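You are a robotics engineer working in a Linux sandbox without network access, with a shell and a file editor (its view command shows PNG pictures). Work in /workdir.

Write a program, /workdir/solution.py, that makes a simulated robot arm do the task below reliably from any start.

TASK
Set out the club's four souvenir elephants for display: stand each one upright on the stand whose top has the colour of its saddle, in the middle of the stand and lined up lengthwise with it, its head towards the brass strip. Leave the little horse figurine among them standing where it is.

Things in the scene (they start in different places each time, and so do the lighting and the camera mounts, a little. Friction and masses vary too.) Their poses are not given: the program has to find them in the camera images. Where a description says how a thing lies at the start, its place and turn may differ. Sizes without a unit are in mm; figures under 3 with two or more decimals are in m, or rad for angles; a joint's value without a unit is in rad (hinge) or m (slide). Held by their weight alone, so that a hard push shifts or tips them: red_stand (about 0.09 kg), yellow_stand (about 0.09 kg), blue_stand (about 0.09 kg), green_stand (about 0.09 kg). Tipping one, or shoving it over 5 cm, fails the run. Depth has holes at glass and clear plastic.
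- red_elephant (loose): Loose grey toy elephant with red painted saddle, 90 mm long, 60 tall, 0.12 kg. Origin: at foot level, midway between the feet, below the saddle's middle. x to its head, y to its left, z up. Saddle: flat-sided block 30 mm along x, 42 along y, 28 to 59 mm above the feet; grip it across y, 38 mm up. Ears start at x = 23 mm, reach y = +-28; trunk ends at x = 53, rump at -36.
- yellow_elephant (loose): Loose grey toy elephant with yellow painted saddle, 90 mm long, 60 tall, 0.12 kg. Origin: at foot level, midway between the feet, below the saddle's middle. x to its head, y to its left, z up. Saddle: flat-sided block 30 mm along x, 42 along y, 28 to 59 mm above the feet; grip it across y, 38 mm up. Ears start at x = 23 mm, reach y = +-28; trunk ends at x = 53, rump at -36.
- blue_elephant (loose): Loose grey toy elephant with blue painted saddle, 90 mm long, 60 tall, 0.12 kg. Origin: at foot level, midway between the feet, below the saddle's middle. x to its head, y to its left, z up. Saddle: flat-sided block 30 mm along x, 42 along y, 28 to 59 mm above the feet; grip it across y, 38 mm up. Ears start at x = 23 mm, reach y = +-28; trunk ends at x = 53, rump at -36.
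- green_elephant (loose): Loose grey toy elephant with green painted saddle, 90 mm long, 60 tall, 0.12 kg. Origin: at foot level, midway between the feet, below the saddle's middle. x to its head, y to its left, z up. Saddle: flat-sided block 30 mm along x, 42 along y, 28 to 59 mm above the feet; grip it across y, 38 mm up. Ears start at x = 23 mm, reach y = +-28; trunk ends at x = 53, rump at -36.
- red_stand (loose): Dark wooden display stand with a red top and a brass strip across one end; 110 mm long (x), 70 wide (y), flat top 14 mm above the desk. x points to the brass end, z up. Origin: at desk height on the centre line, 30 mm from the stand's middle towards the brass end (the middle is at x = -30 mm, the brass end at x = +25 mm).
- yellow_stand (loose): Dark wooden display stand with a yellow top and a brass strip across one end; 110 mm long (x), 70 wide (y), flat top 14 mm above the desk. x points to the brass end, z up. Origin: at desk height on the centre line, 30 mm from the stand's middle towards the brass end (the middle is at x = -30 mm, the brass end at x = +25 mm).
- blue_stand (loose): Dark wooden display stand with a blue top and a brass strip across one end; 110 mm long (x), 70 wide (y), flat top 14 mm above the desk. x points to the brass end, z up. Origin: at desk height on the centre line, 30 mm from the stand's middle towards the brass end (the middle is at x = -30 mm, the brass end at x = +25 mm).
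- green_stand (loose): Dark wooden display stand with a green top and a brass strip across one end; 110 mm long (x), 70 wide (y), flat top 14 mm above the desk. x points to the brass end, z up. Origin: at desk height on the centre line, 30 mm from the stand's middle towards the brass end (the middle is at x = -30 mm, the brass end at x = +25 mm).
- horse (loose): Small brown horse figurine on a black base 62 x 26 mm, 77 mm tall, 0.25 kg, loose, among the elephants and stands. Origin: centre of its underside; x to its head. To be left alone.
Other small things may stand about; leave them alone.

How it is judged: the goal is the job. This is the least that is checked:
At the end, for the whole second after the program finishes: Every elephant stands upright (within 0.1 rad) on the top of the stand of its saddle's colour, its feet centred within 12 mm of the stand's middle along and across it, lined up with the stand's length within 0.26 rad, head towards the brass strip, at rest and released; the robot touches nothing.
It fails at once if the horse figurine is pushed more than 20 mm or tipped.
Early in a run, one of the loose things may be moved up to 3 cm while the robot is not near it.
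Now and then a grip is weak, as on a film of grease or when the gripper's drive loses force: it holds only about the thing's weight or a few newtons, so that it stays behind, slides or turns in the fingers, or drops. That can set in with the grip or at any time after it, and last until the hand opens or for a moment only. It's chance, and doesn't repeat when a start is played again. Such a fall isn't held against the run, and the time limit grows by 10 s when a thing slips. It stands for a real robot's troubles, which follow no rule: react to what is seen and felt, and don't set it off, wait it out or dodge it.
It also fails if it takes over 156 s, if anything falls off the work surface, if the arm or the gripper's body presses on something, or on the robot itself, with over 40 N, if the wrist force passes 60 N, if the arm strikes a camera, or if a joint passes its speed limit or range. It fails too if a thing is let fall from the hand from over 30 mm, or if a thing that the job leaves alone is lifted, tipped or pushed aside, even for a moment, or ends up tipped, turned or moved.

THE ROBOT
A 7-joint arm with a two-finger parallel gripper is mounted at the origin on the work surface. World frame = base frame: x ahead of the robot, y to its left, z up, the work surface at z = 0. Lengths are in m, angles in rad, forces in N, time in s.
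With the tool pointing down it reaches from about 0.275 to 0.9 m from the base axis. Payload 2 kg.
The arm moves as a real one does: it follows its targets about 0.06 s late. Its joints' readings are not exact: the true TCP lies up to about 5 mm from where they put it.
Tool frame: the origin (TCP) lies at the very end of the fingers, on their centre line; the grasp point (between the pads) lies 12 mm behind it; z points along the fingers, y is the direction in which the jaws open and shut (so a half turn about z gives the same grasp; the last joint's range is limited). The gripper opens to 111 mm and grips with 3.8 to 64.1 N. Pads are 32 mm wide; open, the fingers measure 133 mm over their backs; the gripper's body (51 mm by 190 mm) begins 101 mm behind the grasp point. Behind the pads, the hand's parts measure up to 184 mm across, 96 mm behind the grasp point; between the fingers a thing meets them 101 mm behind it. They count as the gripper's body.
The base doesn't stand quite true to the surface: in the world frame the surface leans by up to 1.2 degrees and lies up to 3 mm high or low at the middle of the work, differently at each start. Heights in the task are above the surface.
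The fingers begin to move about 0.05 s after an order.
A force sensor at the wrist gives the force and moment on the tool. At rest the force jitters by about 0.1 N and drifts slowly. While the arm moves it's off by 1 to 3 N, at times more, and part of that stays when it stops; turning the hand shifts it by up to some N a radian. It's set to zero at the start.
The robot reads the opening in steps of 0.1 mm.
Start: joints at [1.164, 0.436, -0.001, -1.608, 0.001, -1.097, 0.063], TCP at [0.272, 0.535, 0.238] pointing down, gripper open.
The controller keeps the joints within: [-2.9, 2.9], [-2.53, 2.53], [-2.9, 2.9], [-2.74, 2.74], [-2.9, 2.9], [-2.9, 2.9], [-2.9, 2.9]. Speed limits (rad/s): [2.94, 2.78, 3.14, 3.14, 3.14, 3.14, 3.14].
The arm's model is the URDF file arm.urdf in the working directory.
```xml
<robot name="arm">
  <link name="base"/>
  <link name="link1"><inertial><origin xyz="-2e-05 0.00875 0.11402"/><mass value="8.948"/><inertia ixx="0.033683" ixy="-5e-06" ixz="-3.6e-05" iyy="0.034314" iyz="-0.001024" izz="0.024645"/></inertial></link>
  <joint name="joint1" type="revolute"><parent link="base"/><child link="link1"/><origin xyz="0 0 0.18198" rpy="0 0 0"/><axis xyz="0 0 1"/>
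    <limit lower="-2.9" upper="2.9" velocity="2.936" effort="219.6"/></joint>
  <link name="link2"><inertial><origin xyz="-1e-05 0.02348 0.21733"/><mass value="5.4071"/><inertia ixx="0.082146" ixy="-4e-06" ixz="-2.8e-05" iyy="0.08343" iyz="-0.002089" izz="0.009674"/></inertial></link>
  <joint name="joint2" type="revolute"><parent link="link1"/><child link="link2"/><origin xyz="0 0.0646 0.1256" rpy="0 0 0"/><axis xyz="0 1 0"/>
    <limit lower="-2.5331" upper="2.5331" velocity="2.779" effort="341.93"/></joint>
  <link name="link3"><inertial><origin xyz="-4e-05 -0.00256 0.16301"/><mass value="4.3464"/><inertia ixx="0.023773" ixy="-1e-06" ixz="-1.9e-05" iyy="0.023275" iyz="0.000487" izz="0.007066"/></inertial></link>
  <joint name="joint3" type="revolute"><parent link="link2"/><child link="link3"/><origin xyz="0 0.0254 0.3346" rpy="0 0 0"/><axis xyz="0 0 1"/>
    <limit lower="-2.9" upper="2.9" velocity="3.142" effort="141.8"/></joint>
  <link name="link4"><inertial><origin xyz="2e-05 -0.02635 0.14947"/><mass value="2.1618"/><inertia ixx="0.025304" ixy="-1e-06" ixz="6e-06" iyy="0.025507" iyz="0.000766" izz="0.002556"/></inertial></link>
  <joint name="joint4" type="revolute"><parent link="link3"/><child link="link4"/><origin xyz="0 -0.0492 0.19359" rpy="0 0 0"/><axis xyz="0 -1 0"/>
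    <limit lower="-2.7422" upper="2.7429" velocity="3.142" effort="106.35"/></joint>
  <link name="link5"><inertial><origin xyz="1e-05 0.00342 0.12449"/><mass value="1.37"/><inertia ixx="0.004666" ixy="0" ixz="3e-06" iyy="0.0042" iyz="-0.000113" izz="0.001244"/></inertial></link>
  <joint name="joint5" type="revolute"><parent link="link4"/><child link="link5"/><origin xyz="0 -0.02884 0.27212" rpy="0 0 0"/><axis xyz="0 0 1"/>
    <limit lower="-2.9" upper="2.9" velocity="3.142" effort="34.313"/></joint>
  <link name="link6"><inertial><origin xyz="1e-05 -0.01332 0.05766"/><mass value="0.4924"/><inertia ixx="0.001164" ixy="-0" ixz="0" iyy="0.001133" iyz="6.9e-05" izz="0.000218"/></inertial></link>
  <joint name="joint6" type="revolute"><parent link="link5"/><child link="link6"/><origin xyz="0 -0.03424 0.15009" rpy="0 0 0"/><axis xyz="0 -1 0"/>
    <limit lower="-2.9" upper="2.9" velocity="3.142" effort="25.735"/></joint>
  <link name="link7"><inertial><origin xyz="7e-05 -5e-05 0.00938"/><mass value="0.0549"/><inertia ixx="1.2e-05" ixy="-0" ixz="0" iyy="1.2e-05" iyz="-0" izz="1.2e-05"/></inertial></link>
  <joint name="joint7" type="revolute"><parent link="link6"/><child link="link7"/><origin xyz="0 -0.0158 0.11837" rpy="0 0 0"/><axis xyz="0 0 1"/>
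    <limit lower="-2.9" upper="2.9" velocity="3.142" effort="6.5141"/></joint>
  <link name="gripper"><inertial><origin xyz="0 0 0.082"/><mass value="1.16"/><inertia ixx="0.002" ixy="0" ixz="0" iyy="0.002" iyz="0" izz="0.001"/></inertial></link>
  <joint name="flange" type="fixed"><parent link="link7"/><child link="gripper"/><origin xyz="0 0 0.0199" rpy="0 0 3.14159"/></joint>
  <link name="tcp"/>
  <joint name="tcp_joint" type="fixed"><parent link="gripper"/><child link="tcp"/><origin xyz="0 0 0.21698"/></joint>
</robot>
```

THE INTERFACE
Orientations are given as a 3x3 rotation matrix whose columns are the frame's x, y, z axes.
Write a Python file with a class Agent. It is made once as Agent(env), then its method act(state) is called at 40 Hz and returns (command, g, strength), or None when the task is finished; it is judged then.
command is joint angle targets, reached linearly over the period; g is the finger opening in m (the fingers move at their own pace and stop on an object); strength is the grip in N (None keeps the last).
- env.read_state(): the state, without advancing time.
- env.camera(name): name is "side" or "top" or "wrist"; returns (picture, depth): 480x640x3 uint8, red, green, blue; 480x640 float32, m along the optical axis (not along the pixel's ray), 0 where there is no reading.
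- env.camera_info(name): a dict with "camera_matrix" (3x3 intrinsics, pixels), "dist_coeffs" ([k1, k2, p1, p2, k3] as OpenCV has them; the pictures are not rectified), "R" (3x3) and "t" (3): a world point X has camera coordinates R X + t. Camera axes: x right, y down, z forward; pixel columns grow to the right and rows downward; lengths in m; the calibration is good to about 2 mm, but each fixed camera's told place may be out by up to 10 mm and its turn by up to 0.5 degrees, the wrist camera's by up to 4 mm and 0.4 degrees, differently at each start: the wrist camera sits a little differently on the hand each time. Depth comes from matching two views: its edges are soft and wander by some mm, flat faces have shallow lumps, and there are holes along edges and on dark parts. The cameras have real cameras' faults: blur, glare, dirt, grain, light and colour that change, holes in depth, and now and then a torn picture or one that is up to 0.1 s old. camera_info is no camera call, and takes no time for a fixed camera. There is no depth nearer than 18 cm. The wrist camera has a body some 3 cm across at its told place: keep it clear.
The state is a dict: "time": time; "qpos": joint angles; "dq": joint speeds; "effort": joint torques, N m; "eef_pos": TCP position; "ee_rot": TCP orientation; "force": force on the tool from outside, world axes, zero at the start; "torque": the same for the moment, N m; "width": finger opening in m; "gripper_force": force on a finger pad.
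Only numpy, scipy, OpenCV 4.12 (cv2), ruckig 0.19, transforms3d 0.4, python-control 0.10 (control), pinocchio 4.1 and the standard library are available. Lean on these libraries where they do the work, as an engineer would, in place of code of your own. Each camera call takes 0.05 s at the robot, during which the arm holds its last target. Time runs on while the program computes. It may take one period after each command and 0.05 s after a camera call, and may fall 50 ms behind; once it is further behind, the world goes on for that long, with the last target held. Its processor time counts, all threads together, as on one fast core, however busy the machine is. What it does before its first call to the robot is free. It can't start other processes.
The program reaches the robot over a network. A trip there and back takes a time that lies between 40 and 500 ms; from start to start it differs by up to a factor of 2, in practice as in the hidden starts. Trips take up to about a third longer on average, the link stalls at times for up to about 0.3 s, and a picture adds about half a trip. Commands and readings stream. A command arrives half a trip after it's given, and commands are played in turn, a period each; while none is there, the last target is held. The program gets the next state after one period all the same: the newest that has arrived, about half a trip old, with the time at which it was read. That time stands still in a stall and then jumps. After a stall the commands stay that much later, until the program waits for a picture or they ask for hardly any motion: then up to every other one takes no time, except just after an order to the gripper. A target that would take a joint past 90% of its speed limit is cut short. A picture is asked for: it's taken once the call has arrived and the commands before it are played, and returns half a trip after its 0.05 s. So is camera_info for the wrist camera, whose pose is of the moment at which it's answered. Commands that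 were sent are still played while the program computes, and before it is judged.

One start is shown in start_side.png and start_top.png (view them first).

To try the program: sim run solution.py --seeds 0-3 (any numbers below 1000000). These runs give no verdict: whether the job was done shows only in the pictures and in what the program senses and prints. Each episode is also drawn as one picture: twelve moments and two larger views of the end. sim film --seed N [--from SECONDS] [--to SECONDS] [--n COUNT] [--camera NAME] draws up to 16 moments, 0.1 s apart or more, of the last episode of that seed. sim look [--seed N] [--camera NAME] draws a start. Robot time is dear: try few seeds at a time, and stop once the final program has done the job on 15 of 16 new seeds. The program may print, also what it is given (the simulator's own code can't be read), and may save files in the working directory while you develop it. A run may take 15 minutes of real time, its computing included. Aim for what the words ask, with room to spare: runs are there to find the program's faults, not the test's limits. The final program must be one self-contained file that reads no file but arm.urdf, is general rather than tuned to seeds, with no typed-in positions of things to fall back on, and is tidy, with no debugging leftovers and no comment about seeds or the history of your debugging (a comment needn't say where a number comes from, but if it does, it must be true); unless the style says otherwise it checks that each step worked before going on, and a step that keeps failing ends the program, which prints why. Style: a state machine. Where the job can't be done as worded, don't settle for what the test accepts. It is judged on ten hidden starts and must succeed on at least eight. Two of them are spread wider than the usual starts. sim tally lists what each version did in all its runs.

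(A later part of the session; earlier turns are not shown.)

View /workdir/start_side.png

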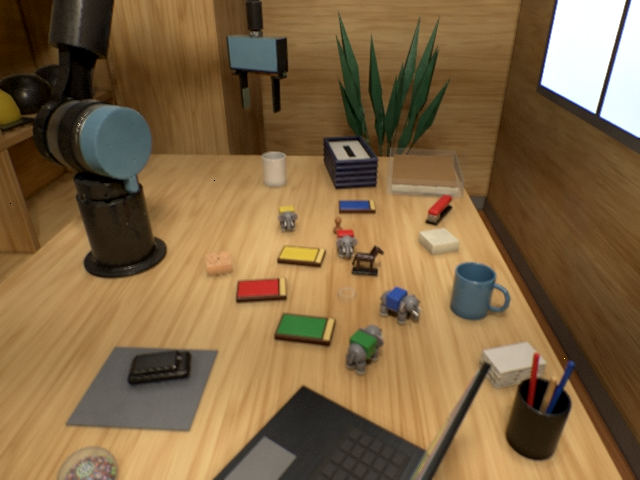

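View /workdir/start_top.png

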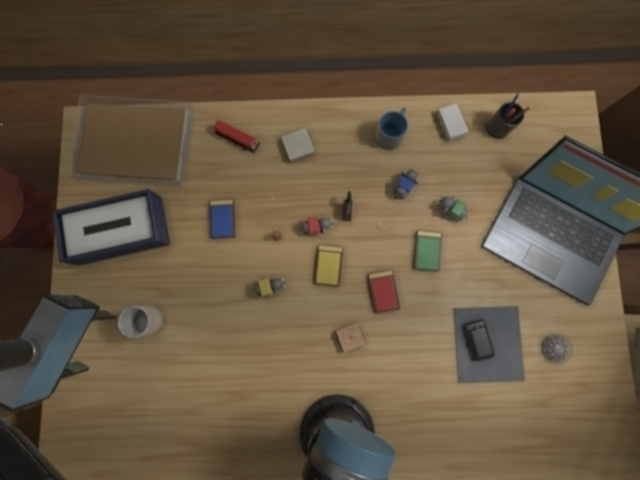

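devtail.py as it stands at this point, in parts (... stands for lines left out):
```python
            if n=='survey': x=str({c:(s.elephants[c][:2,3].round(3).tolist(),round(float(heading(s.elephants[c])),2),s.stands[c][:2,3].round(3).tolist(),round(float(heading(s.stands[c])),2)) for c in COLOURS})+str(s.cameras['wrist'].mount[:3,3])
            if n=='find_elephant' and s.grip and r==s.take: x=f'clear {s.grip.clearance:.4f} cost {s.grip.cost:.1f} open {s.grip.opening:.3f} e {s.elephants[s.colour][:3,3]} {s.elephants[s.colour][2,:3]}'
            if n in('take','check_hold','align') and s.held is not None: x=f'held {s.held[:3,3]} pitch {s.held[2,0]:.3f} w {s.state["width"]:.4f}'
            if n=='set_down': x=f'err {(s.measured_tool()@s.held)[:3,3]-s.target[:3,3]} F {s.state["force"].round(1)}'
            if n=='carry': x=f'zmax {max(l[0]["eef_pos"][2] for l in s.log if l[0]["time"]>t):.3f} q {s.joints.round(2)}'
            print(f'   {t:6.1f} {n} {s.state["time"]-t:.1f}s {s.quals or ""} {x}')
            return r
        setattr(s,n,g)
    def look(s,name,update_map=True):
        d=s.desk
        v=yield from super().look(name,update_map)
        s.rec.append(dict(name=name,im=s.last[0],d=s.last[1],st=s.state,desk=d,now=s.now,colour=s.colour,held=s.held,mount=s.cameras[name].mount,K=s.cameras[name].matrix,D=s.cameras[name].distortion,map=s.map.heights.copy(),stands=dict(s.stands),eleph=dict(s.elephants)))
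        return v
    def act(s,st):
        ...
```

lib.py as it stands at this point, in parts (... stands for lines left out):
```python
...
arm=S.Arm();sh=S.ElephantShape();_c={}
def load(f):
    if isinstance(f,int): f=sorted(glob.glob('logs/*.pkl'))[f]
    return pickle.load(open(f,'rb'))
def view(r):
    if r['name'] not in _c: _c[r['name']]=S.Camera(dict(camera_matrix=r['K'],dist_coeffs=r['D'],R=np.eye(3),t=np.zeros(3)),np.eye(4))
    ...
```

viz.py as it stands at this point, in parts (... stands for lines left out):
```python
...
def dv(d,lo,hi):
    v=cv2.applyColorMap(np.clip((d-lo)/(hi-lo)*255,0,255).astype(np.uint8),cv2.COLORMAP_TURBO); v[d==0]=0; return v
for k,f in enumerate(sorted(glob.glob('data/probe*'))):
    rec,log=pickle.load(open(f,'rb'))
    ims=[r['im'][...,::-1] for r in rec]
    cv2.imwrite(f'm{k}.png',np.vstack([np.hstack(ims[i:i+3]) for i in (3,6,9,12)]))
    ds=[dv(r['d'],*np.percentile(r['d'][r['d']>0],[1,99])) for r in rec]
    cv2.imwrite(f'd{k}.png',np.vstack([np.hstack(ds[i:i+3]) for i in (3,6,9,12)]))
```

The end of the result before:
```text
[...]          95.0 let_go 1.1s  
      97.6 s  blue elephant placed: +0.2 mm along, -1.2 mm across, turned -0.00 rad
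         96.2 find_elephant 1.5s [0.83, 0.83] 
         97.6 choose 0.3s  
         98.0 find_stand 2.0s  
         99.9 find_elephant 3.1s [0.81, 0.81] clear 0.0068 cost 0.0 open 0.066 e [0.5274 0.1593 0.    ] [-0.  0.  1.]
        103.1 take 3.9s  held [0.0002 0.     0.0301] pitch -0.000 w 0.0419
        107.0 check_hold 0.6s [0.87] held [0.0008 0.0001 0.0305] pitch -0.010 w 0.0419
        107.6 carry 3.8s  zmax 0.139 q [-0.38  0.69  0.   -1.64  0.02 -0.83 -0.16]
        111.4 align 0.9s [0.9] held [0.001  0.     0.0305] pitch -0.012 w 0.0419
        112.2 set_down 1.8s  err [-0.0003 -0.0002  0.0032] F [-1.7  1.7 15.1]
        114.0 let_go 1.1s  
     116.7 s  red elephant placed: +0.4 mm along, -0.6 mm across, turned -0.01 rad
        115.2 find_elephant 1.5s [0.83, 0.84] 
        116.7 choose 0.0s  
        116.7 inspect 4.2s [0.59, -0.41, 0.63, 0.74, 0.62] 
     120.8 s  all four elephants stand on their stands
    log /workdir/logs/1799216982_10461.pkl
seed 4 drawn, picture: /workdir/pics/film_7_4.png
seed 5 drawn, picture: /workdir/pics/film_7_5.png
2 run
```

```bash
cd /workdir; rm -f logs/*; python - <<'EOF'
from ed import Ed
with Ed() as e:
    e.rep("""ELEPHANT_LENGTH = 0.089
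LENGTH_GRIP_POINT = np.array([0.0085, 0.0, 0.029])  # midway between trunk and tail
""","""TRUNK_TO_RUMP = 0.082
LENGTH_GRIP_POINT = np.array([0.011, 0.0, 0.029])  # midway between trunk and rump
# (roll, pitch) in which an elephant may be let go: upright, about to rock upright, on its side
RELEASE_ATTITUDES = [(0, 0), (0.25, 0), (-0.25, 0), (0, 0.35), (0, -0.35), (1.57, 0), (-1.57, 0)]
""")
    e.rep("taken by trunk and tail","taken by trunk and rump")
    e.rep("""FINGER_THICKNESS = 0.011
""","""LOOK_OPENING = 0.066
FINGER_THICKNESS = 0.011
""")
    e.rep("""MOST_TRIES = {"survey": 5, "stand": 4, "search": 4, "grip": 7, "reach": 3, "carry": 10,
              "blocked": 3, "inspect": 4}""","""MOST_TRIES = {"stand": 3, "search": 4, "grip": 9, "reach": 3, "carry": 10, "blocked": 3}""")
    # height map
    e.between("    def update(self, view):","    def erase(",'''    def measure(self, view, with_holes):
        """The heights in one view; -1 where it shows nothing."""
        stray = np.abs(view.depth - cv2.medianBlur(view.depth, 5)) > 0.02
        points = view.points[view.valid & ~stray]
        if with_holes:
            points = np.vstack([points, view.clear_things(self.CLEAR_THING_HEIGHT)])
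        points = points[self.covers(points)]
        points[points[:, 2] < (0.005 if view.on_wrist else 0.009), 2] = 0
        seen = np.full(self.CELLS, -1, np.float32)
        np.maximum.at(seen, self.cells(points), points[:, 2].astype(np.float32))
        if not view.on_wrist:  # allow for the error in the top camera's place
            seen = np.where(seen >= 0, ndimage.maximum_filter(seen, 3), seen)
        return seen

    def update(self, view):
        seen = self.measure(view, with_holes=True)
        self.heights = np.where(seen >= 0, seen, self.heights)

    def add_changes(self, view):
        """Enter only what has turned up in a new place, keeping the finer earlier readings."""
        seen = self.measure(view, with_holes=False)
        new = without_specks(seen > self.widened(0.02) + 0.015)
        self.heights = np.where(grow(new, 3), np.maximum(seen, self.heights), self.heights)

''')
    e.between("    def clear_things(self):","class ElephantShape",'''    def clear_things(self, height):
        """Points of a given height over the holes in the depth, where glass may be standing."""
        rays = self.camera.rays[self.holes] @ self.eye[:3, :3].T
        points = self.eye[:3, 3] + rays * ((height / 3 - self.eye[2, 3]) / rays[:, 2:])
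        points[:, 2] = height
        return points


''')
    e.rep("""    def points(self, mask):
        return np.c_[self.CORNER + (np.argwhere(mask) + 0.5) * self.STEP, self.heights[mask]]
""","""    def points(self, mask):
        return np.c_[self.CORNER + (np.argwhere(mask) + 0.5) * self.STEP, self.heights[mask]]

    def obstacles(self, centre, beyond=0.0):
        points = self.points(self.heights > 0)
        distance = np.linalg.norm(points[:, :2] - centre[:2], axis=1)
        return points[(distance >= beyond) & (distance < 0.4)]
""")
    e.rep("points[:, :2] - centre[:2], axis=1) < 0.25]","points[:, :2] - centre[:2], axis=1) < 0.15]")
    e.between("def rate_grips(","# ----------------------------------------------------------------------------- state",'''def rate_grips(candidates, obstacles):
    """Grips from (tool, width, opening, awkwardness), the safest and plainest first."""
    grips = []
    for tool, width, opening, awkwardness in candidates:
        clearance = hand_clearance(tool, opening, width + 0.003, obstacles)
        grips.append(Grip(tool, width, opening, clearance, awkwardness + max(0, GOOD_CLEARANCE - clearance) * 1500))
        if grips[-1].cost == 0:
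            break
    return sorted((grip for grip in grips if grip.clearance > LEAST_CLEARANCE), key=lambda grip: grip.cost)


def saddle_grips(elephant):
    """Across the saddle, with the camera on the side of the head."""
    if abs(elephant[2, 1]) > 0.65 or elephant[2, 2] < -0.45:
        return
    level = np.arctan2(elephant[2, 0], elephant[2, 2]) * (tilt(elephant) > 0.35) / 2
    for pitch, back, rise, gap in itertools.product((0, -0.4, 0.4), (0, 0.007, 0.014), (0, 0.008), (0.012, 0.008, 0.005)):
        tool = (elephant @ make_pose((-back, 0, GRIP_HEIGHT + rise), (0, level + pitch, 0))
                @ POINT_DOWN @ make_pose((0, 0, PAD_DEPTH)))
        awkwardness = 8 * abs(pitch) + 250 * (back + rise) + 250 * (0.012 - gap)
        yield tool, 2 * SADDLE_HALF[1], 2 * (SADDLE_HALF[1] + gap), awkwardness


def length_grips(elephant):
    """By trunk and rump. Leaning towards the elephant's back lets it be rolled upright."""
    if abs(elephant[2, 0]) > 0.45:
        return
    centre = to_parent(elephant, LENGTH_GRIP_POINT) + (0, 0, 0.005)
    roll = np.arctan2(*relative(upright(elephant, 0), elephant)[[1, 2], 2])
    best_lean = np.clip(roll / 2, -0.65, 0.65)
    for lean, turn, gap in itertools.product(best_lean + np.array([0, -0.15, 0.15, -0.3, 0.3, -0.65, 0.65]),
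                                             (1, -1), (0.013, 0.009)):
        tool = (make_pose(centre, (0, 0, heading(elephant))) @ make_pose(turn=(-lean, 0, 0))
                @ make_pose(turn=(0, 0, turn * np.pi / 2)) @ POINT_DOWN @ make_pose((0, 0, PAD_DEPTH)))
        yield tool, TRUNK_TO_RUMP, TRUNK_TO_RUMP + 2 * gap, 12 + 8 * abs(lean - best_lean) + 400 * (0.013 - gap)


''')
    e.rep("""    cost: float

""","""    cost: float

    @property
    def by_saddle(self):
        return self.width < 0.06

""")
    e.between("        self.stand_surroundings = None\n","    def act(self",'''        self.grip = None
        self.held = None  # its pose in the tool frame
        self.target = None  # where it is to be set down
        self.just_lifted = self.inspected = False
        self.machine = self.run()

''')
    e.rep("""                if self.state["time"] > TIME_LIMIT + 10 and self.held is None:
                    raise Failure("the time is up")
""","")
    e.rep("""step = self.put_aside if self.held is not None else self.search""","""step = self.lower_blind if self.opening == 0 and not self.hand_is_empty() else self.search""")
    e.rep("""        count = self.tries[kind, self.colour] = self.tries.get((kind, self.colour), 0) + 1
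        if count > MOST_TRIES[kind]:
            raise Failure(f"{self.colour or 'overview'}: {trouble}")
        return count
""","""        self.tries[kind, self.colour] += 1
        if self.tries[kind, self.colour] > MOST_TRIES[kind]:
            raise Failure(f"{self.colour}: {trouble}")
""")
    e.rep("self.tries = {}","self.tries = Counter()")
    e.rep("from dataclasses import","from collections import Counter\nfrom dataclasses import")
    e.between("        while missing := [colour","    # Sensing",'''        for number, overview in enumerate(self.overviews()):
            view = yield from overview
            if number == 0:
                self.desk = view.desk
                self.map.update(view)
            for colour in COLOURS:
                if self.elephants.get(colour) is None:
                    self.elephants[colour] = self.shape.find(view, colour, may_have_fallen=False)
                if self.stands.get(colour) is None:
                    self.stands[colour] = find_stand(view, colour)
            missing = [colour for colour in COLOURS if self.elephants[colour] is None or self.stands[colour] is None]
            if not missing:
                return self.choose
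        raise Failure(f"the elephant or the stand is not seen for {', '.join(missing)}")

    def choose(self):
        """Take first the elephants that stand close to a stand which is yet to be filled."""
        if not self.waiting:
            return None if self.inspected or self.state["time"] > TIME_LIMIT - 15 else self.inspect

        def order(colour):
            room = [difference(self.elephants[colour], self.stands[other])[0] for other in self.waiting if other != colour]
            return self.put_off.count(colour), min(room + [0.13]), difference(self.stands[colour], self.tool())[0]

        self.colour = min(self.waiting, key=order)
        yield
        return self.find_stand

    def find_stand(self):
        """Measure the stand from close by, and see that nothing else is on it."""
        known = self.stands[self.colour]
        view = yield from self.look_at(known)
        stand = fit_stand(view, known, self.colour)
        stand = find_stand(view, self.colour, known) if stand is None else face_brass(view, stand)
        if stand is None:
            self.count_try("stand", "the stand is not found")
            self.stands[self.colour] = yield from self.hunt("stand", known, find_stand)
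            return self.find_stand
        self.stands[self.colour] = stand
        distance, angle = difference(stand, known)
        if distance > 0.035 or angle > 0.5:
            self.count_try("stand", "the stand's place or its brass end is not clear")
            return self.find_stand
        if crowds(view.obstacles(stand[:3, 3]), stand):
            own = self.shape.find(view, self.colour, stand)
            if own is None or crowds(view.obstacles(stand[:3, 3], to_parent(own, self.shape.surface)), stand):
                return self.wait_turn("something is in the way on the stand")
            self.elephants[self.colour] = own
        return self.find_elephant

    def find_elephant(self):
        """Measure the elephant from close by; accept it if it stands well, else plan a grip."""
        known = self.elephants[self.colour]
        for _ in range(3):
            view = yield from self.look_at(known)
            elephant = self.shape.find(view, self.colour, known)
            if elephant is None:
                return self.search
            distance, angle = difference(upright(known, 0), upright(elephant, 0))
            known = self.elephants[self.colour] = elephant
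            if distance < 0.035 and angle < 0.8:
                break
        if difference(elephant, self.stands[self.colour])[0] < 0.08:
            stand = fit_stand(view, self.stands[self.colour], self.colour)
            if stand is not None:
                self.stands[self.colour] = stand
            if stands_well(elephant, self.stands[self.colour]):
                offset = relative(self.stands[self.colour], elephant)
                self.report(f"{self.colour} elephant placed: {offset[0, 3] * 1000:+.1f} mm along, "
                            f"{offset[1, 3] * 1000:+.1f} mm across, turned {heading(offset):+.2f} rad")
                self.waiting.remove(self.colour)
                return self.choose
        if tilt(elephant) > 0:
            self.report(f"{self.colour} elephant leans by {tilt(elephant):.2f} rad")

        centre = to_parent(elephant, LENGTH_GRIP_POINT)
        obstacles = np.vstack([view.obstacles(centre, to_parent(elephant, self.shape.surface)),
                               self.map.obstacles(centre, beyond=0.1), to_parent(elephant, self.shape.ears)])
        neighbour_may_go_first = self.colour not in self.put_off and any(
            difference(elephant, self.elephants[other])[0] < 0.13 for other in self.waiting if other != self.colour)
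        for grip in rate_grips(itertools.chain(saddle_grips(elephant), length_grips(elephant)), obstacles):
            if grip.cost > 4 and neighbour_may_go_first:
                break
            if self.can_reach([self.before(grip.tool), grip.tool]):
                self.grip = grip
                return self.take
        return self.wait_turn("there is no room for the fingers")

    def search(self):
        self.count_try("search", "the elephant keeps getting lost")
        self.elephants[self.colour] = yield from self.hunt("elephant", self.elephants[self.colour], self.shape.find)
        return self.find_elephant

    def take(self):
        """See from just above that the fingers straddle the elephant, close on it and lift it."""
        self.count_try("grip", "the elephant cannot be gripped and placed")
        grip, planned = self.grip, self.elephants[self.colour]
        self.opening, self.strength = min(self.opening or grip.opening, grip.opening), CARRY_STRENGTH
        yield from self.travel(self.waypoint(self.before(grip.tool)))
        self.opening = grip.opening
        yield from self.wait_for_fingers()
        elephant = self.shape.confirm((yield from self.look("wrist")), self.colour, planned)
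        if elephant is None:
            self.report(f"{self.colour} elephant is not quite where it was seen")
            return self.find_elephant
        if (yield from self.move_to(grip.tool, APPROACH_SPEED, self.force_watch(10))):
            self.report(f"{self.colour}: the fingers met something on the way down")
            return self.let_go
        yield from self.settle()
        self.opening, self.inspected = 0.0, False
        yield from self.wait_for_fingers()
        if abs(self.state["width"] - grip.width) > 0.1 * grip.width or self.grip_is_weak():
            self.report(f"{self.colour}: poor grip ({self.state['width'] * 1000:.0f} mm, {self.state['gripper_force']:.0f} N)")
            return self.let_go
        self.held = relative(self.measured_tool(), elephant)
        if grip.by_saddle:
            self.held[1, 3] = 0  # the pads have centred it
        self.target, self.just_lifted = elephant, True
        surface = to_parent(elephant, self.shape.surface)
        self.map.erase(surface)
        rise = max(CARRY_HEIGHT - surface[:, 2].min(), 0.032)
        yield from self.move_to(make_pose((0, 0, rise)) @ grip.tool, APPROACH_SPEED)
        return self.check_hold

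    def check_hold(self):
        """See how the elephant sits in the fingers, and decide where it is to go."""
        just_lifted, self.just_lifted = self.just_lifted, False
        self.map.add_changes((yield from self.look("top")))
        _, slip = yield from self.look_at_held()
        if self.held is None:
            return self.dropped if self.hand_is_empty() else self.lower_blind
        if slip is not None and just_lifted and tilt(self.target) == 0 and slip < 0.3:
            return self.set_down
        if slip is not None or not self.grip.by_saddle:
            return self.put_aside
        self.target = self.stands[self.colour]
        return self.carry

    def put_aside(self):
        """Choose a bare place and an attitude in which the held elephant can be let go."""
        yield
        now, grip_frame = self.tool() @ self.held, np.linalg.inv(self.held)
        surroundings = self.map.obstacles(now[:3, 3])
        places = self.map.free_places(now[:3, 3])[:60]
        choices = sorted(itertools.product(places, np.arange(-3, 5) * np.pi / 4),
                         key=lambda choice: np.linalg.norm(choice[0][:2] - now[:2, 3]) + 0.04 * abs(choice[1]))
        for roll, pitch in RELEASE_ATTITUDES:
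            attitude = make_pose(turn=(roll, pitch, 0))
            attitude[2, 3] = -to_parent(attitude, self.shape.surface)[:, 2].min()
            if (attitude @ grip_frame)[2, 2] > -0.35:
                continue
            poses = (make_pose(place, (0, 0, heading(now) + turn)) @ attitude for place, turn in choices)
            roomy = (pose for pose in poses if hand_clearance(
                pose @ grip_frame, self.grip.opening, self.grip.width, surroundings) > GOOD_CLEARANCE)
            for pose in itertools.islice(roomy, 30):
                tool = pose @ grip_frame
                if self.can_reach([make_pose((0, 0, 0.05)) @ tool, tool, self.before(tool)]):
                    self.target = pose
                    return self.carry
        return self.lower_blind

    def carry(self):
        """Bring the elephant over the target, stopping if the fingers or the wrist feel a change."""
        self.count_try("carry", "the elephant keeps slipping")
        goal = self.waypoint(make_pose((0, 0, HOVER_HEIGHT)) @ self.target @ np.linalg.inv(self.held))
        route = self.map.route(self.waypoint(), goal, hand_probes(self.grip.width), to_parent(self.held, self.shape.probes))
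        width, knocked = self.state["width"], self.force_watch(12)
        if (yield from self.follow(route, CARRY_SPEED, lambda: abs(self.state["width"] - width) > 0.002 or knocked())):
            return self.check_hold
        return self.align

    def align(self):
        """Just above the target: look again at the elephant in the fingers, and at the stand."""
        view, slip = yield from self.look_at_held()
        if self.held is None:
            return self.dropped if self.hand_is_empty() else self.lower_blind
        if self.target is self.stands[self.colour]:
            stand = fit_stand(view, self.target)
            if stand is not None and difference(stand, self.target)[0] > 0.005:
                self.report(f"{self.colour} stand has moved")
                self.target = self.stands[self.colour] = stand
                return self.carry
        if slip is not None and slip > 0.15:
            tool = self.target @ np.linalg.inv(self.held)
            surroundings = self.map.obstacles(tool[:3, 3], beyond=0.04)
            if (hand_clearance(tool, self.grip.width, self.grip.width, surroundings) < GOOD_CLEARANCE
                    or not self.can_reach([tool, self.before(tool)])):
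                return self.put_aside
        return self.set_down

    def set_down(self):
        """Lower the elephant onto the target until it is felt to stand."""
        tool = self.target @ np.linalg.inv(self.held)
        start, above = self.waypoint(), pose_waypoint(tool, self.yaw)
        above[2] += HOVER_HEIGHT
        yield from self.follow([start, np.r_[start[:2], max(start[2], above[2]), start[3:]], above], APPROACH_SPEED)
        self.strength = TOUCH_STRENGTH if self.grip.by_saddle else CARRY_STRENGTH
        yield from self.lower([(tool[2, 3] + 0.003, LOWER_SPEED), (tool[2, 3] - 0.006, CREEP_SPEED)])
        if self.grip.by_saddle:
            self.grip.opening = self.grip.width + 0.013
        self.elephants[self.colour] = self.target
        return self.let_go

    def lower_blind(self):
        """The elephant hangs in an unknown way: lower it over bare desk until it touches."""
        self.report(f"{self.colour} elephant hangs askew and is put down")
        now = self.waypoint()
        goal = np.r_[now[:2], 0.09, 0, 0, now[5]]
        if self.map.widened(0.055)[self.map.cells(now[:2])] > 0:
            places = self.map.free_places(now)
            if not len(places):
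                raise Failure("there is no room to put an elephant down")
            goal[:2] = places[0, :2]
        if np.any(goal[:2] != now[:2]) or np.abs(now[3:5]).max() > 0.1:
            hanging = box_corners(np.array([0, 0, 0.02]), 0.025)
            yield from self.follow(self.map.route(now, goal, hand_probes(self.grip.width), hanging), CARRY_SPEED / 2)
        self.strength = TOUCH_STRENGTH
        yield from self.lower([(0.018, LOWER_SPEED / 2)])
        self.grip.opening = max(self.grip.opening, LOOK_OPENING)
        self.elephants[self.colour] = self.tool()
        return self.let_go

    def dropped(self):
        self.report(f"{self.colour} elephant has slipped out of the fingers")
        self.elephants[self.colour] = self.tool()
        yield from self.move_to(make_pose((0, 0, 0.04)) @ self.tool(), APPROACH_SPEED)
        return self.find_elephant

    def let_go(self):
        self.opening, self.held = self.grip.opening, None
        yield from self.wait_for_fingers()
        if self.state["width"] < self.opening - 0.004:
            raise Failure("the fingers do not open")
        yield from self.move_to(self.before(self.tool()), 1.5 * APPROACH_SPEED)
        return self.find_elephant

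    def inspect(self):
        """With the arm out of the way, see from above that all four still stand well."""
        self.waiting, self.inspected = list(COLOURS), True
        for _ in range(3):
            view = yield from self.look_from_above()
            for colour in list(self.waiting):
                elephant = self.shape.find(view, colour, self.stands[colour], may_have_fallen=False)
                stand = fit_stand(view, self.stands[colour])
                if elephant is not None and stand is not None and stands_well(elephant, stand, 1.5):
                    self.waiting.remove(colour)
            if not self.waiting:
                return None
        self.report(f"looking closely at {', '.join(self.waiting)}")
        return self.choose

    def wait_turn(self, trouble):
        self.count_try("blocked", trouble)
        self.report(f"{self.colour} has to wait: {trouble}")
        self.put_off.append(self.colour)
        return self.choose

''')
    e.rep("""TRAVEL_SPEED, CARRY""","""HOVER_HEIGHT = 0.032
TRAVEL_SPEED, CARRY""")
    e.rep("(load, CARRY_HEIGHT, 0.032)","(load, CARRY_HEIGHT, HOVER_HEIGHT)")
    e.rep('''    def look(self, name, update_map=True):
        """A view taken with the arm at rest."""''','''    def look(self, name):
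        """A view taken with the arm at rest. A wrist view also renews the desk frame."""''')
    e.between("""        if name == "wrist" or not self.stands:""","    # Motion",'''        if view.on_wrist:
            self.desk = view.desk
        return view

    def look_at(self, thing, height=LOOK_HEIGHT):
        """A wrist view of a thing, with the hand lined up with it."""
        tool = upright(thing, height) @ make_pose((-LOOK_SETBACK, 0, 0)) @ POINT_DOWN
        radius = np.hypot(*tool[:2, 3])
        tool[:2, 3] *= np.clip(radius, 0.29, 0.82) / radius
        self.opening = min(self.opening, LOOK_OPENING)
        under_hand = to_parent(tool, hand_probes(self.opening))
        tool[2, 3] += max(0, np.max(self.map.widened(0.02)[self.map.cells(under_hand)] + 0.025 - under_hand[:, 2]))
        yield from self.travel(self.waypoint(tool))
        view = yield from self.look("wrist")
        self.map.update(view)
        return view

    def look_from_above(self):
        if np.linalg.norm(self.waypoint()[:3] - self.home[:3]) > 0.03:
            yield from self.travel(self.home)
        return (yield from self.look("top"))

    def overviews(self, near=None):
        """Ever wider looks: around a place, with the top camera, then a sweep of the wrist camera."""
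        if near is not None:
            yield self.look_at(near, OVERVIEW_HEIGHT)
        for _ in range(3):
            yield self.look_from_above()
        for radius, bearing in ((0.45, 0.7), (0.45, 0.0), (0.45, -0.6), (0.62, -0.3), (0.62, 0.35)):
            yield self.look_at(make_pose(turn=(0, 0, bearing)) @ make_pose((radius, 0, 0)), OVERVIEW_HEIGHT)

    def hunt(self, name, known, finder):
        for overview in self.overviews(known):
            found = finder((yield from overview), self.colour, known)
            if found is not None:
                return found
        raise Failure(f"the {self.colour} {name} is nowhere to be seen")

    def look_at_held(self):
        """Measure the held elephant's pose, which becomes None if it is gone or not made out.
        Returns the view and, if the elephant is slipping, the angle by which it has turned."""
        expected, self.held = self.held, None
        for _ in range(2):
            view = yield from self.look("wrist")
            if self.hand_is_empty():
                break
            self.held = self.shape.find_held(view, self.colour, expected, self.state["width"])
            if self.held is not None:
                distance, angle = difference(expected, self.held)
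                if distance < 0.007 and angle < 0.15 and not self.grip_is_weak():
                    break
                self.report(f"{self.colour} elephant slips ({distance * 1000:.0f} mm, {angle:.2f} rad, "
                            f"grip {self.state['gripper_force']:.0f} N)")
                return view, angle
        return view, None

''')
    e.rep("""LOOK_HEIGHT = 0.11
""","""LOOK_HEIGHT, OVERVIEW_HEIGHT = 0.11, 0.26
""")
    e.between("    def travel(self, goal","    def lower(self, stages",'''    def travel(self, goal):
        """Move the empty hand over whatever lies between."""
        hand = np.vstack([hand_probes(self.opening), hand_probes(self.state["width"])])
        yield from self.follow(self.map.route(self.waypoint(), goal, hand), TRAVEL_SPEED)

''')
    e.between("    def release_opening(","    def settle(","")
    e.rep("""        return sorted(found, key=lambda points: np.linalg.norm(points[:, :2].mean(axis=0) - near[:2]))""","""        return sorted(found, key=lambda points: np.linalg.norm(points[:, :2].mean(axis=0) - near[:2, 3]))""")
    e.rep("1.2e-3, None if known is None else known[:2, 3])","1.2e-3, known)")
    e.rep('''    def find_held(''','''    def confirm(self, view, colour, expected):
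        """The elephant's pose if the view shows it where it is expected, else None."""
        centre = to_parent(expected, LENGTH_GRIP_POINT)
        mask = view.valid & (view.height > 0.018) & (np.linalg.norm(view.points - centre, axis=-1) < 0.05)
        motion = self.ANY_MOTION if tilt(expected) > 0 else self.STANDING_MOTION
        pose, quality = self.fit(view, np.eye(4), [expected], mask, colour, motion)
        shift = np.linalg.norm(to_parent(pose, LENGTH_GRIP_POINT) - centre)
        return pose if quality > TRUSTED_FIT and shift < 0.0035 and difference(pose, expected)[1] < 0.2 else None

    def find_held(''')
    e.rep('''def stands_well(''','''def crowds(obstacles, stand):
    """Whether something takes up the room that an elephant and the fingers need on the stand."""
    local = to_local(stand, obstacles)
    return np.sum((local[:, 2] > 0.008) & (box_distance(local[:, :2], (0.008, 0), (0.046, 0.033)) < 0)) > 15


def stands_well(''')
    e.rep("""        if tilt(elephant) > 0:
            self.report""","""        if not is_upright(elephant):
            self.report""")
    e.rep("just_lifted and tilt(self.target) == 0 and","just_lifted and is_upright(self.target) and")
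    e.rep("self.ANY_MOTION if tilt(expected) > 0 else self.STANDING_MOTION","self.STANDING_MOTION if is_upright(expected) else self.ANY_MOTION")
    e.rep("if best is not None and tilt(best) < TILT_TOLERANCE else","if best is not None and is_upright(best) else")
    e.rep("if tilt(leaning) > TILT_TOLERANCE and","if not is_upright(leaning) and")
    e.rep("and tilt(offset) < TILT_TOLERANCE\n","and is_upright(offset)\n")
    e.rep('''def upright(pose''','''def is_upright(pose):
    return tilt(pose) < TILT_TOLERANCE


def upright(pose''')
s=open('devtail.py').read()
s=s.replace("def look(s,name,update_map=True):","def look(s,name):").replace("super().look(name,update_map)","super().look(name)")
s=s.replace("im=s.last[0],d=s.last[1]","im=cv2.imencode('.jpg',s.last[0],[1,95])[1],d=cv2.imencode('.png',(s.last[1]*(1e4 if name=='wrist' else 2e3)).astype(np.uint16))[1]").replace("map=s.map.heights.copy()","map=(s.map.heights*1000).astype(np.uint8),target=s.target")
s=s.replace("""F {s.state["force"].round(1)}'""","""F {s.state["force"].round(1)} desk {[round(float(to_parent(r["desk"],s.target[:3,3]*(1,1,0))[2])*1e3,1) for r in s.rec[-6:]+[dict(desk=s.desk)]]}'""")
open('devtail.py','w').write(s)
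s=open('lib.py').read()
s=s.replace("    return pickle.load(open(f,'rb'))","""    rec,log=pickle.load(open(f,'rb'))
    for r in rec:
        r['im']=cv2.imdecode(r['im'],1);r['d']=(cv2.imdecode(r['d'],-1)/(1e4 if r['name']=='wrist' else 2e3)).astype(np.float32);r['map']=r['map']/1000
    return rec,log""")
open('lib.py','w').write(s)
EOF
cat > tail_slip.py <<'EOF'

_Dev=Agent
class Agent(_Dev):
    """injects slips: the fingers part by a hair for a moment"""
    rng=np.random.default_rng(); plan=None; n=0; prev=None; tick=0
    def act(s,st):
        r=super().act(st)
        if r is None: return r
        if s.now!=s.prev:
            s.tick=0; s.prev=s.now; s.plan=None
            if s.n<3 and s.now in('carry','set_down') and s.rng.random()<(.55 if s.now=='carry' else .2) and s.grip.by_saddle:
                s.plan=(s.rng.integers(5,80 if s.now=='carry' else 30),s.rng.choice([2,3,4,5,7,10])); s.n+=1
        s.tick+=1
        if s.plan and s.plan[0]<=s.tick<sum(s.plan):
            if s.tick==s.plan[0]: print('INJECT',round(st['time'],1),s.now,s.plan,st['eef_pos'])
            return r[0],0.0428,r[2]
        return r
EOF
cat solution.py devtail.py tail_slip.py > dev.py; wc -l solution.py; sim run dev.py --seeds 6-8
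```

```text
1292 solution.py
seed 6: ran (97.32 s, 1.59 s of it while the program computed)
  peaks (forces smoothed over 0.04 s; joint_speed as a share of its limit): {'wrist_N': 18.48, 'joint_speed': 0.49}
  printed:
          0.0 survey 1.4s [-0.3, 0.66, 0.63, 0.7, 0.26, 0.58] {'red': ([0.476, -0.034], 0.89, [0.659, 0.197], -0.03), 'yellow': ([0.553, -0.153], -1.38, [0.513, 0.174], -0.02), 'green': ([0.467, 0.298], -1.39, [0.616, -0.306], -0.11), 'blue': ([0.613, 0.317], -1.67, [0.617, -0.002], 0.17)}[ 0.0764 -0.0124 -0.1934]
          1.4 choose 0.3s  
          1.7 find_stand 3.4s  
          5.1 find_elephant 3.1s [0.78, 0.79] clear 0.0068 cost 0.0 open 0.066 e [0.6152 0.3229 0.0002] [-0.  0.  1.]
          8.2 take 4.0s [0.83] held [0.0004 0.     0.0298] pitch -0.000 w 0.0420
         12.2 check_hold 1.1s [0.85] held [ 0.0014 -0.0002  0.0301] pitch -0.004 w 0.0420
    INJECT 14.2 carry (np.int64(38), np.int64(3)) [0.6145 0.2501 0.0782]
         13.2 carry 2.5s  zmax 0.079 q [ 0.06  0.66  0.   -1.69  0.01 -0.81 -0.13]
      16.4 s  blue elephant slips (28 mm, 0.02 rad, grip 16 N)
         15.7 align 0.7s [0.12, 0.84] held [-0.0001 -0.0003  0.0578] pitch 0.020 w 0.0408
         16.4 set_down 3.4s  err [ 0.0004 -0.0003 -0.0005] F [-3.2 -0.5 18.4] desk [0.1, -0.1, -3.7, -3.2, -3.2, -3.3, -0.6]
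         19.9 let_go 1.3s  
      22.7 s  blue elephant placed: +0.5 mm along, -0.3 mm across, turned +0.00 rad
         21.1 find_elephant 1.6s [0.79, 0.79] 
         22.7 choose 0.1s  
         22.8 find_stand 2.1s  
         24.9 find_elephant 2.5s [0.82, 0.83] clear 0.0068 cost 0.0 open 0.066 e [ 0.5591 -0.1477  0.0002] [-0.  0.  1.]
      31.2 s  yellow: poor grip (42 mm, 2 N)
         27.4 take 3.8s [0.83] 
         31.2 let_go 1.2s  
         32.4 find_elephant 1.5s [0.85, 0.85] clear 0.0068 cost 0.0 open 0.066 e [ 0.5597 -0.1472  0.0002] [-0.  0.  1.]
         33.9 take 4.3s [0.85] held [0.0003 0.     0.0299] pitch -0.000 w 0.0421
         38.2 check_hold 1.1s [0.85] held [ 0.0008 -0.0002  0.0308] pitch 0.001 w 0.0421
         39.2 carry 2.6s  zmax 0.129 q [ 0.39  0.55  0.   -1.9   0.01 -0.7   0.39]
         41.8 align 0.7s [0.86] held [ 0.0007 -0.0003  0.0308] pitch 0.002 w 0.0421
         42.5 set_down 3.0s  err [ 0.0006  0.0001 -0.0013] F [-1.1 -1.9 16.9] desk [2.7, 2.8, 2.8, 3.1, 3.1, 2.8, 1.7]
         45.5 let_go 1.1s  
      48.2 s  yellow elephant placed: -0.0 mm along, +0.4 mm across, turned +0.01 rad
         46.6 find_elephant 1.7s [0.85, 0.85] 
         48.2 choose 0.1s  
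         48.3 find_stand 2.0s  
         50.3 find_elephant 2.7s [0.83, 0.82] clear 0.0068 cost 0.0 open 0.066 e [ 0.4802 -0.0285  0.0001] [0. 0. 1.]
         53.0 take 4.5s [0.82] held [0.0002 0.     0.0301] pitch 0.000 w 0.0420
         57.5 check_hold 1.1s [0.85] held [ 0.0004 -0.0003  0.0307] pitch -0.007 w 0.0420
         58.6 carry 2.3s  zmax 0.116 q [ 0.34  0.73  0.   -1.53  0.02 -0.9   0.37]
         60.9 align 0.7s [0.87] held [ 0.0002 -0.0003  0.0307] pitch -0.002 w 0.0420
         61.6 set_down 3.0s  err [ 0.0002  0.0001 -0.0004] F [-2.7 -1.  16.2] desk [0.2, -0.1, 1.8, 1.5, 1.5, 1.3, -0.4]
         64.5 let_go 1.1s  
      67.3 s  red elephant placed: -0.2 mm along, +0.3 mm across, turned +0.00 rad
         65.7 find_elephant 1.6s [0.82, 0.82] 
         67.3 choose 0.1s  
         67.3 find_stand 3.3s  
         70.6 find_elephant 3.8s [0.84, 0.83] clear 0.0068 cost 0.0 open 0.066 e [0.4699 0.3049 0.0001] [-0.  0.  1.]
         74.4 take 4.4s [0.83] held [0.0004 0.     0.03  ] pitch 0.000 w 0.0419
         78.8 check_hold 1.1s [0.87] held [ 0.0012 -0.0003  0.0306] pitch -0.004 w 0.0419
         79.9 carry 5.1s  zmax 0.076 q [-0.4   0.76  0.   -1.48  0.01 -0.91 -0.3 ]
         85.0 align 0.6s [0.86] held [ 0.001  -0.0004  0.0307] pitch 0.003 w 0.0419
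         85.6 set_down 2.9s  err [ 0.0003 -0.0001 -0.0001] F [-1.7  2.7 17.9] desk [-6.0, -1.4, -6.7, -5.7, -5.7, -6.0, -1.9]
         88.5 let_go 1.1s  
      91.2 s  green elephant placed: +0.3 mm along, -0.2 mm across, turned -0.00 rad
         89.6 find_elephant 1.6s [0.82, 0.83] 
         91.2 choose 0.0s  
         91.2 inspect 4.5s [0.62, 0.71, 0.68, 0.66] 
      95.7 s  all four elephants stand on their stands
    log /workdir/logs/1799217632_16039.pkl
seed 7: ran (117.97 s, 2.64 s of it while the program computed)
  peaks (forces smoothed over 0.04 s; joint_speed as a share of its limit): {'wrist_N': 19.02, 'joint_speed': 0.54}
  printed:
          0.0 survey 0.8s [-0.22, 0.63, 0.6, 0.0, 0.62, 0.1, 0.65] {'red': ([0.695, 0.143], -2.6, [0.365, 0.193], 0.25), 'yellow': ([0.53, 0.022], 2.55, [0.5, -0.135], -0.21), 'green': ([0.696, -0.184], 2.45, [0.486, 0.392], -0.12), 'blue': ([0.556, -0.367], 2.18, [0.419, -0.257], 0.2)}[ 0.0764 -0.0102 -0.1954]
          0.8 choose 0.4s  
          1.2 find_stand 2.2s  
          3.4 find_elephant 4.0s [0.85, 0.86] clear 0.0068 cost 0.0 open 0.066 e [ 0.6997 -0.1804 -0.    ] [0. 0. 1.]
          7.4 take 4.3s [0.84] held [-0.      0.      0.0298] pitch 0.000 w 0.0420
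         11.7 check_hold 1.1s [0.88] held [ 0.0006 -0.0008  0.0303] pitch 0.001 w 0.0420
    INJECT 13.5 carry (np.int64(25), np.int64(10)) [ 0.7    -0.1541  0.0703]
         12.8 carry 1.5s  zmax 0.096 q [ 0.02  0.71  0.   -1.52  0.02 -0.9  -1.81]
         14.3 check_hold 0.8s  
      15.1 s  green elephant has slipped out of the fingers
         15.1 dropped 0.7s  
      18.9 s  green elephant leans by 1.58 rad
      18.9 s  green has to wait: there is no room for the fingers
         15.8 find_elephant 3.1s [-0.15, -0.17, 0.85, -0.18, -0.16, 0.73] 
         18.9 choose 0.2s  
         19.2 find_stand 2.8s  
         22.0 find_elephant 2.9s [0.85, 0.86] clear 0.0068 cost 0.0 open 0.066 e [0.535  0.0232 0.    ] [0. 0. 1.]
         24.9 take 4.0s [0.85] held [0.0007 0.     0.0301] pitch 0.000 w 0.0420
         28.9 check_hold 0.9s [0.89] held [ 0.0011 -0.0004  0.0305] pitch -0.004 w 0.0420
    INJECT 31.1 carry (np.int64(53), np.int64(4)) [ 0.5052 -0.0285  0.0729]
         29.8 carry 2.0s  zmax 0.079 q [-0.18  0.51  0.   -1.98  0.03 -0.64 -0.06]
         31.8 check_hold 0.9s  
      32.6 s  yellow elephant has slipped out of the fingers
         32.6 dropped 0.7s  
         33.3 find_elephant 2.9s [0.84, 0.83, 0.84, 0.84] clear 0.0068 cost 0.0 open 0.066 e [ 0.49   -0.0544  0.    ] [0. 0. 1.]
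         36.2 take 3.8s [0.84] held [-0.0001  0.      0.03  ] pitch 0.000 w 0.0419
         40.0 check_hold 0.8s [0.88] held [-0.0002 -0.0006  0.0306] pitch 0.001 w 0.0419
         40.9 carry 1.0s  zmax 0.081 q [-0.2   0.52  0.   -1.97  0.03 -0.64  0.01]
         41.9 align 0.5s [0.91] held [-0.0002 -0.0005  0.0306] pitch -0.001 w 0.0419
         42.3 set_down 2.7s  err [ 0.0002 -0.0002 -0.0013] F [-2.7  1.6 18.6] desk [-1.5, -1.1, -1.0, -1.2, -1.2, -1.5, -1.5]
         45.0 let_go 1.1s  
      47.5 s  yellow elephant placed: -0.2 mm along, -0.4 mm across, turned +0.01 rad
         46.2 find_elephant 1.4s [0.83, 0.84] 
         47.5 choose 0.1s  
         47.6 find_stand 2.0s  
         49.6 find_elephant 2.7s [0.82, 0.83] clear 0.0068 cost 0.0 open 0.066 e [ 0.5584 -0.3642  0.0001] [0. 0. 1.]
         52.4 take 4.2s [0.83] held [0.0003 0.     0.0298] pitch 0.001 w 0.0420
         56.5 check_hold 1.1s [0.88] held [ 0.0008 -0.0004  0.0299] pitch -0.002 w 0.0420
    INJECT 58.8 carry (np.int64(47), np.int64(7)) [ 0.4989 -0.3533  0.0649]
         57.6 carry 1.9s  zmax 0.073 q [-0.51  0.51  0.   -2.    0.04 -0.63 -0.84]
         59.5 check_hold 0.8s  
      60.4 s  blue elephant has slipped out of the fingers
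         60.4 dropped 0.7s  
         61.0 find_elephant 3.2s [0.76, 0.76, 0.83, 0.82] clear 0.0068 cost 0.0 open 0.066 e [ 0.4634 -0.3558  0.    ] [0. 0. 1.]
         64.2 take 3.9s [0.84] held [0.0002 0.     0.03  ] pitch 0.000 w 0.0420
         68.1 check_hold 0.8s [0.88] held [ 0.0006 -0.0007  0.0304] pitch -0.003 w 0.0420
         69.0 carry 1.2s  zmax 0.074 q [-0.48  0.49  0.   -2.04  0.03 -0.61 -0.72]
         70.1 align 0.4s [0.91] held [ 0.0005 -0.0007  0.0304] pitch -0.000 w 0.0420
         70.5 set_down 2.6s  err [ 0.0001 -0.0001 -0.0009] F [-1.7  1.7 17.7] desk [-4.3, -3.9, -4.6, -4.8, -4.8, -4.8, -4.3]
         73.1 let_go 1.1s  
      75.5 s  blue elephant placed: +0.0 mm along, -0.7 mm across, turned +0.01 rad
         74.2 find_elephant 1.3s [0.82, 0.83] 
         75.5 choose 0.1s  
         75.6 find_stand 3.0s  
         78.6 find_elephant 3.2s [0.85, 0.85] clear 0.0068 cost 0.0 open 0.066 e [ 0.6983  0.1502 -0.0001] [-0.  0.  1.]
         81.8 take 4.2s [0.84] held [0.0003 0.     0.0298] pitch 0.000 w 0.0419
         86.0 check_hold 0.7s [0.87] held [ 0.0013 -0.0006  0.0302] pitch 0.000 w 0.0419
         86.7 carry 2.8s  zmax 0.083 q [ 0.57  0.38  0.   -2.23  0.02 -0.5   0.31]
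         89.5 align 0.5s [0.88] held [ 0.0013 -0.0006  0.03  ] pitch -0.002 w 0.0419
         90.0 set_down 2.8s  err [0.0003 0.0002 0.0009] F [-2.3 -1.6 19. ] desk [1.8, 3.1, 0.6, 1.0, 1.0, 1.0, 2.8]
         92.8 let_go 1.1s  
      95.2 s  red elephant placed: -0.4 mm along, +0.3 mm across, turned -0.00 rad
         93.9 find_elephant 1.3s [0.84, 0.84] 
         95.2 choose 0.1s  
         95.3 find_stand 2.2s  
     101.2 s  green elephant leans by 1.57 rad
     101.2 s  green has to wait: there is no room for the fingers
         97.5 find_elephant 3.7s [-0.16, -0.14, 0.76] 
        101.2 choose 0.2s  
        101.3 find_stand 3.6s  
     108.6 s  green elephant leans by 1.57 rad
     108.6 s  green has to wait: there is no room for the fingers
        105.0 find_elephant 3.7s [-0.16, -0.15, 0.74] 
        108.6 choose 0.2s  
        108.8 find_stand 3.9s  
     116.4 s  green elephant leans by 1.58 rad
    Stopped: green: there is no room for the fingers.
    log /workdir/logs/1799217708_16038.pkl
seed 8: ran (124.32 s, 2.76 s of it while the program computed)
  peaks (forces smoothed over 0.04 s; joint_speed as a share of its limit): {'wrist_N': 17.14, 'joint_speed': 0.54}
  printed:
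          0.0 survey 0.8s [-0.3, 0.65, 0.56, 0.0, 0.65, -0.17, 0.66] {'red': ([0.499, -0.078], -3.02, [0.512, 0.354], 0.1), 'yellow': ([0.618, -0.16], -0.91, [0.378, -0.204], -0.06), 'green': ([0.621, -0.058], 2.39, [0.627, 0.052], -0.15), 'blue': ([0.435, 0.051], 2.99, [0.411, 0.176], -0.02)}[ 0.0771 -0.0098 -0.1954]
          0.8 choose 0.3s  
          1.2 find_stand 2.5s  
          3.7 find_elephant 3.3s [0.82, 0.82] clear 0.0068 cost 0.0 open 0.066 e [ 0.5054 -0.0678 -0.    ] [-0.  0.  1.]
          7.1 take 4.2s [0.84] held [0.0003 0.     0.0299] pitch 0.000 w 0.0419
         11.3 check_hold 1.0s [0.91] held [ 0.0002 -0.0002  0.0327] pitch 0.004 w 0.0419
    INJECT 13.8 carry (np.int64(59), np.int64(4)) [ 0.3654 -0.0453  0.0779]
         12.2 carry 2.2s  zmax 0.096 q [ 0.25  0.24  0.   -2.4   0.01 -0.5   1.72]
         14.4 check_hold 1.6s  
      16.0 s  red elephant has slipped out of the fingers
         16.0 dropped 0.7s  
      20.0 s  red elephant leans by 1.58 rad
      20.0 s  red has to wait: there is no room for the fingers
         16.7 find_elephant 3.3s [-0.14, -0.16, 0.75, -0.12, -0.12, 0.82] 
         20.0 choose 0.1s  
         20.1 find_stand 2.5s  
         22.6 find_elephant 3.4s [0.78, 0.82] clear 0.0056 cost 2.4 open 0.066 e [0.4394 0.0634 0.0001] [0. 0. 1.]
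         26.0 take 4.2s [0.83] held [0.0076 0.     0.0303] pitch -0.001 w 0.0419
         30.3 check_hold 0.9s [0.86] held [ 0.0075 -0.0005  0.0307] pitch 0.007 w 0.0419
         31.2 carry 3.0s  zmax 0.106 q [ 0.51  0.42  0.   -2.16  0.01 -0.56  0.56]
         34.2 align 0.5s [0.84] held [ 0.0073 -0.0003  0.0307] pitch 0.007 w 0.0419
         34.7 set_down 1.5s  err [-0.0007 -0.0002  0.0023] F [-1.4  0.5  2.9] desk [0.5, -0.2, 0.5, 0.6, 0.6, 0.5, -0.6]
         36.2 let_go 1.1s  
      38.6 s  blue elephant placed: -0.0 mm along, -0.3 mm across, turned +0.01 rad
         37.3 find_elephant 1.3s [0.81, 0.82] 
         38.6 choose 0.1s  
         38.7 find_stand 2.2s  
         40.9 find_elephant 3.2s [0.8, 0.82] clear 0.0068 cost 0.0 open 0.066 e [ 0.6246 -0.048   0.0001] [0. 0. 1.]
         44.1 take 4.2s [0.84] held [0.0005 0.     0.03  ] pitch 0.000 w 0.0419
         48.3 check_hold 0.9s [0.87] held [ 0.0009 -0.0002  0.0304] pitch -0.006 w 0.0419
    INJECT 51.1 carry (np.int64(73), np.int64(5)) [0.6221 0.0032 0.078 ]
         49.2 carry 2.2s  zmax 0.078 q [ 0.15  0.67  0.   -1.66  0.01 -0.81  0.3 ]
         51.5 align 0.6s  
      52.1 s  green elephant has slipped out of the fingers
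         52.1 dropped 0.7s  
         52.8 find_elephant 1.5s [0.85, 0.86] clear 0.0068 cost 0.0 open 0.066 e [0.6168 0.0749 0.0141] [-0.  0.  1.]
         54.3 take 3.8s [0.85] held [0.0001 0.     0.0302] pitch 0.000 w 0.0420
         58.0 check_hold 0.8s [0.9] held [0.0005 0.0001 0.0306] pitch -0.009 w 0.0420
    INJECT 59.3 carry (np.int64(20), np.int64(3)) [0.6248 0.0662 0.0769]
         58.8 carry 0.6s  zmax 0.077 q [ 0.15  0.67  0.   -1.65  0.   -0.83  0.31]
         59.5 align 0.5s  
      60.0 s  green elephant has slipped out of the fingers
         60.0 dropped 0.7s  
      62.1 s  green elephant placed: -4.5 mm along, -5.6 mm across, turned +0.02 rad
         60.7 find_elephant 1.5s [0.81, 0.81] 
         62.1 choose 0.1s  
         62.2 find_stand 2.5s  
         64.7 find_elephant 2.4s [0.84, 0.84] clear 0.0068 cost 0.0 open 0.066 e [ 0.625  -0.1531  0.    ] [-0.  0.  1.]
         67.0 take 3.9s [0.85] held [0.0004 0.     0.0299] pitch -0.000 w 0.0420
         71.0 check_hold 0.9s [0.88] held [ 0.0004 -0.0002  0.0304] pitch 0.001 w 0.0420
         71.9 carry 2.5s  zmax 0.093 q [-0.39  0.41 -0.   -2.18 -0.   -0.55 -0.29]
         74.3 align 0.4s [0.9] held [ 0.0005 -0.0004  0.0303] pitch 0.000 w 0.0420
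         74.8 set_down 2.7s  err [ 0.0002 -0.0004 -0.0011] F [-1.   3.2 17. ] desk [-0.9, 1.0, -0.5, -0.6, -0.6, -0.7, 0.4]
         77.5 let_go 1.1s  
      79.9 s  yellow elephant placed: +0.2 mm along, -0.8 mm across, turned +0.01 rad
         78.5 find_elephant 1.4s [0.84, 0.83] 
         79.9 choose 0.1s  
         80.0 find_stand 3.3s  
      85.8 s  red elephant leans by 1.57 rad
         83.3 find_elephant 2.5s [-0.16, -0.13, 0.82] clear 0.0019 cost 18.2 open 0.108 e [0.3647 0.0204 0.0234] [ 0.1685 -0.9857 -0.004 ]
         85.8 take 5.7s [0.86] held [-0.0179 -0.0102  0.0105] pitch -0.140 w 0.0826
         91.5 check_hold 1.1s [0.81] held [-0.018  -0.011   0.0101] pitch -0.141 w 0.0826
         92.6 put_aside 0.0s  
         92.6 carry 3.0s  zmax 0.086 q [ 0.84  0.91 -0.24 -1.97 -0.4  -1.09  2.79]
         95.7 align 0.8s [0.72] held [-0.018  -0.0113  0.0101] pitch -0.141 w 0.0826
         96.5 set_down 2.8s  err [-0.0002 -0.0012 -0.0001] F [ 0.8  3.8 10.4] desk [-0.2, -1.4, 0.0, -1.5, -1.5, -1.2, -2.6]
         99.3 let_go 1.2s  
        100.4 find_elephant 5.1s [0.83, 0.84] clear 0.0068 cost 0.0 open 0.066 e [ 0.3805  0.0275 -0.    ] [0. 0. 1.]
        105.5 take 3.9s [0.85] held [0.0005 0.     0.0304] pitch -0.001 w 0.0420
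        109.4 check_hold 1.0s [0.91] held [ 0.0012 -0.0005  0.0308] pitch -0.007 w 0.0420
        110.3 carry 3.8s  zmax 0.083 q [ 0.66  0.68  0.   -1.63  0.01 -0.84  0.58]
        114.1 align 0.7s [0.9] held [ 0.0008 -0.0005  0.0309] pitch -0.000 w 0.0420
        114.8 set_down 3.1s  err [ 0.0005  0.0002 -0.0015] F [-2.4 -1.4 16.8] desk [-3.2, -1.7, 1.6, 1.8, 1.8, 1.7, -1.7]
        117.9 let_go 1.1s  
     120.5 s  red elephant placed: -0.0 mm along, -0.5 mm across, turned +0.02 rad
        119.0 find_elephant 1.5s [0.81, 0.83] 
        120.5 choose 0.0s  
        120.5 inspect 2.2s [0.65, 0.58, -0.18, 0.66, 0.62] 
     122.8 s  all four elephants stand on their stands
    log /workdir/logs/1799217729_16040.pkl
seed 6 drawn, picture: /workdir/pics/film_10_6.png
seed 7 drawn, picture: /workdir/pics/film_10_7.png
seed 8 drawn, picture: /workdir/pics/film_10_8.png
3 run
```

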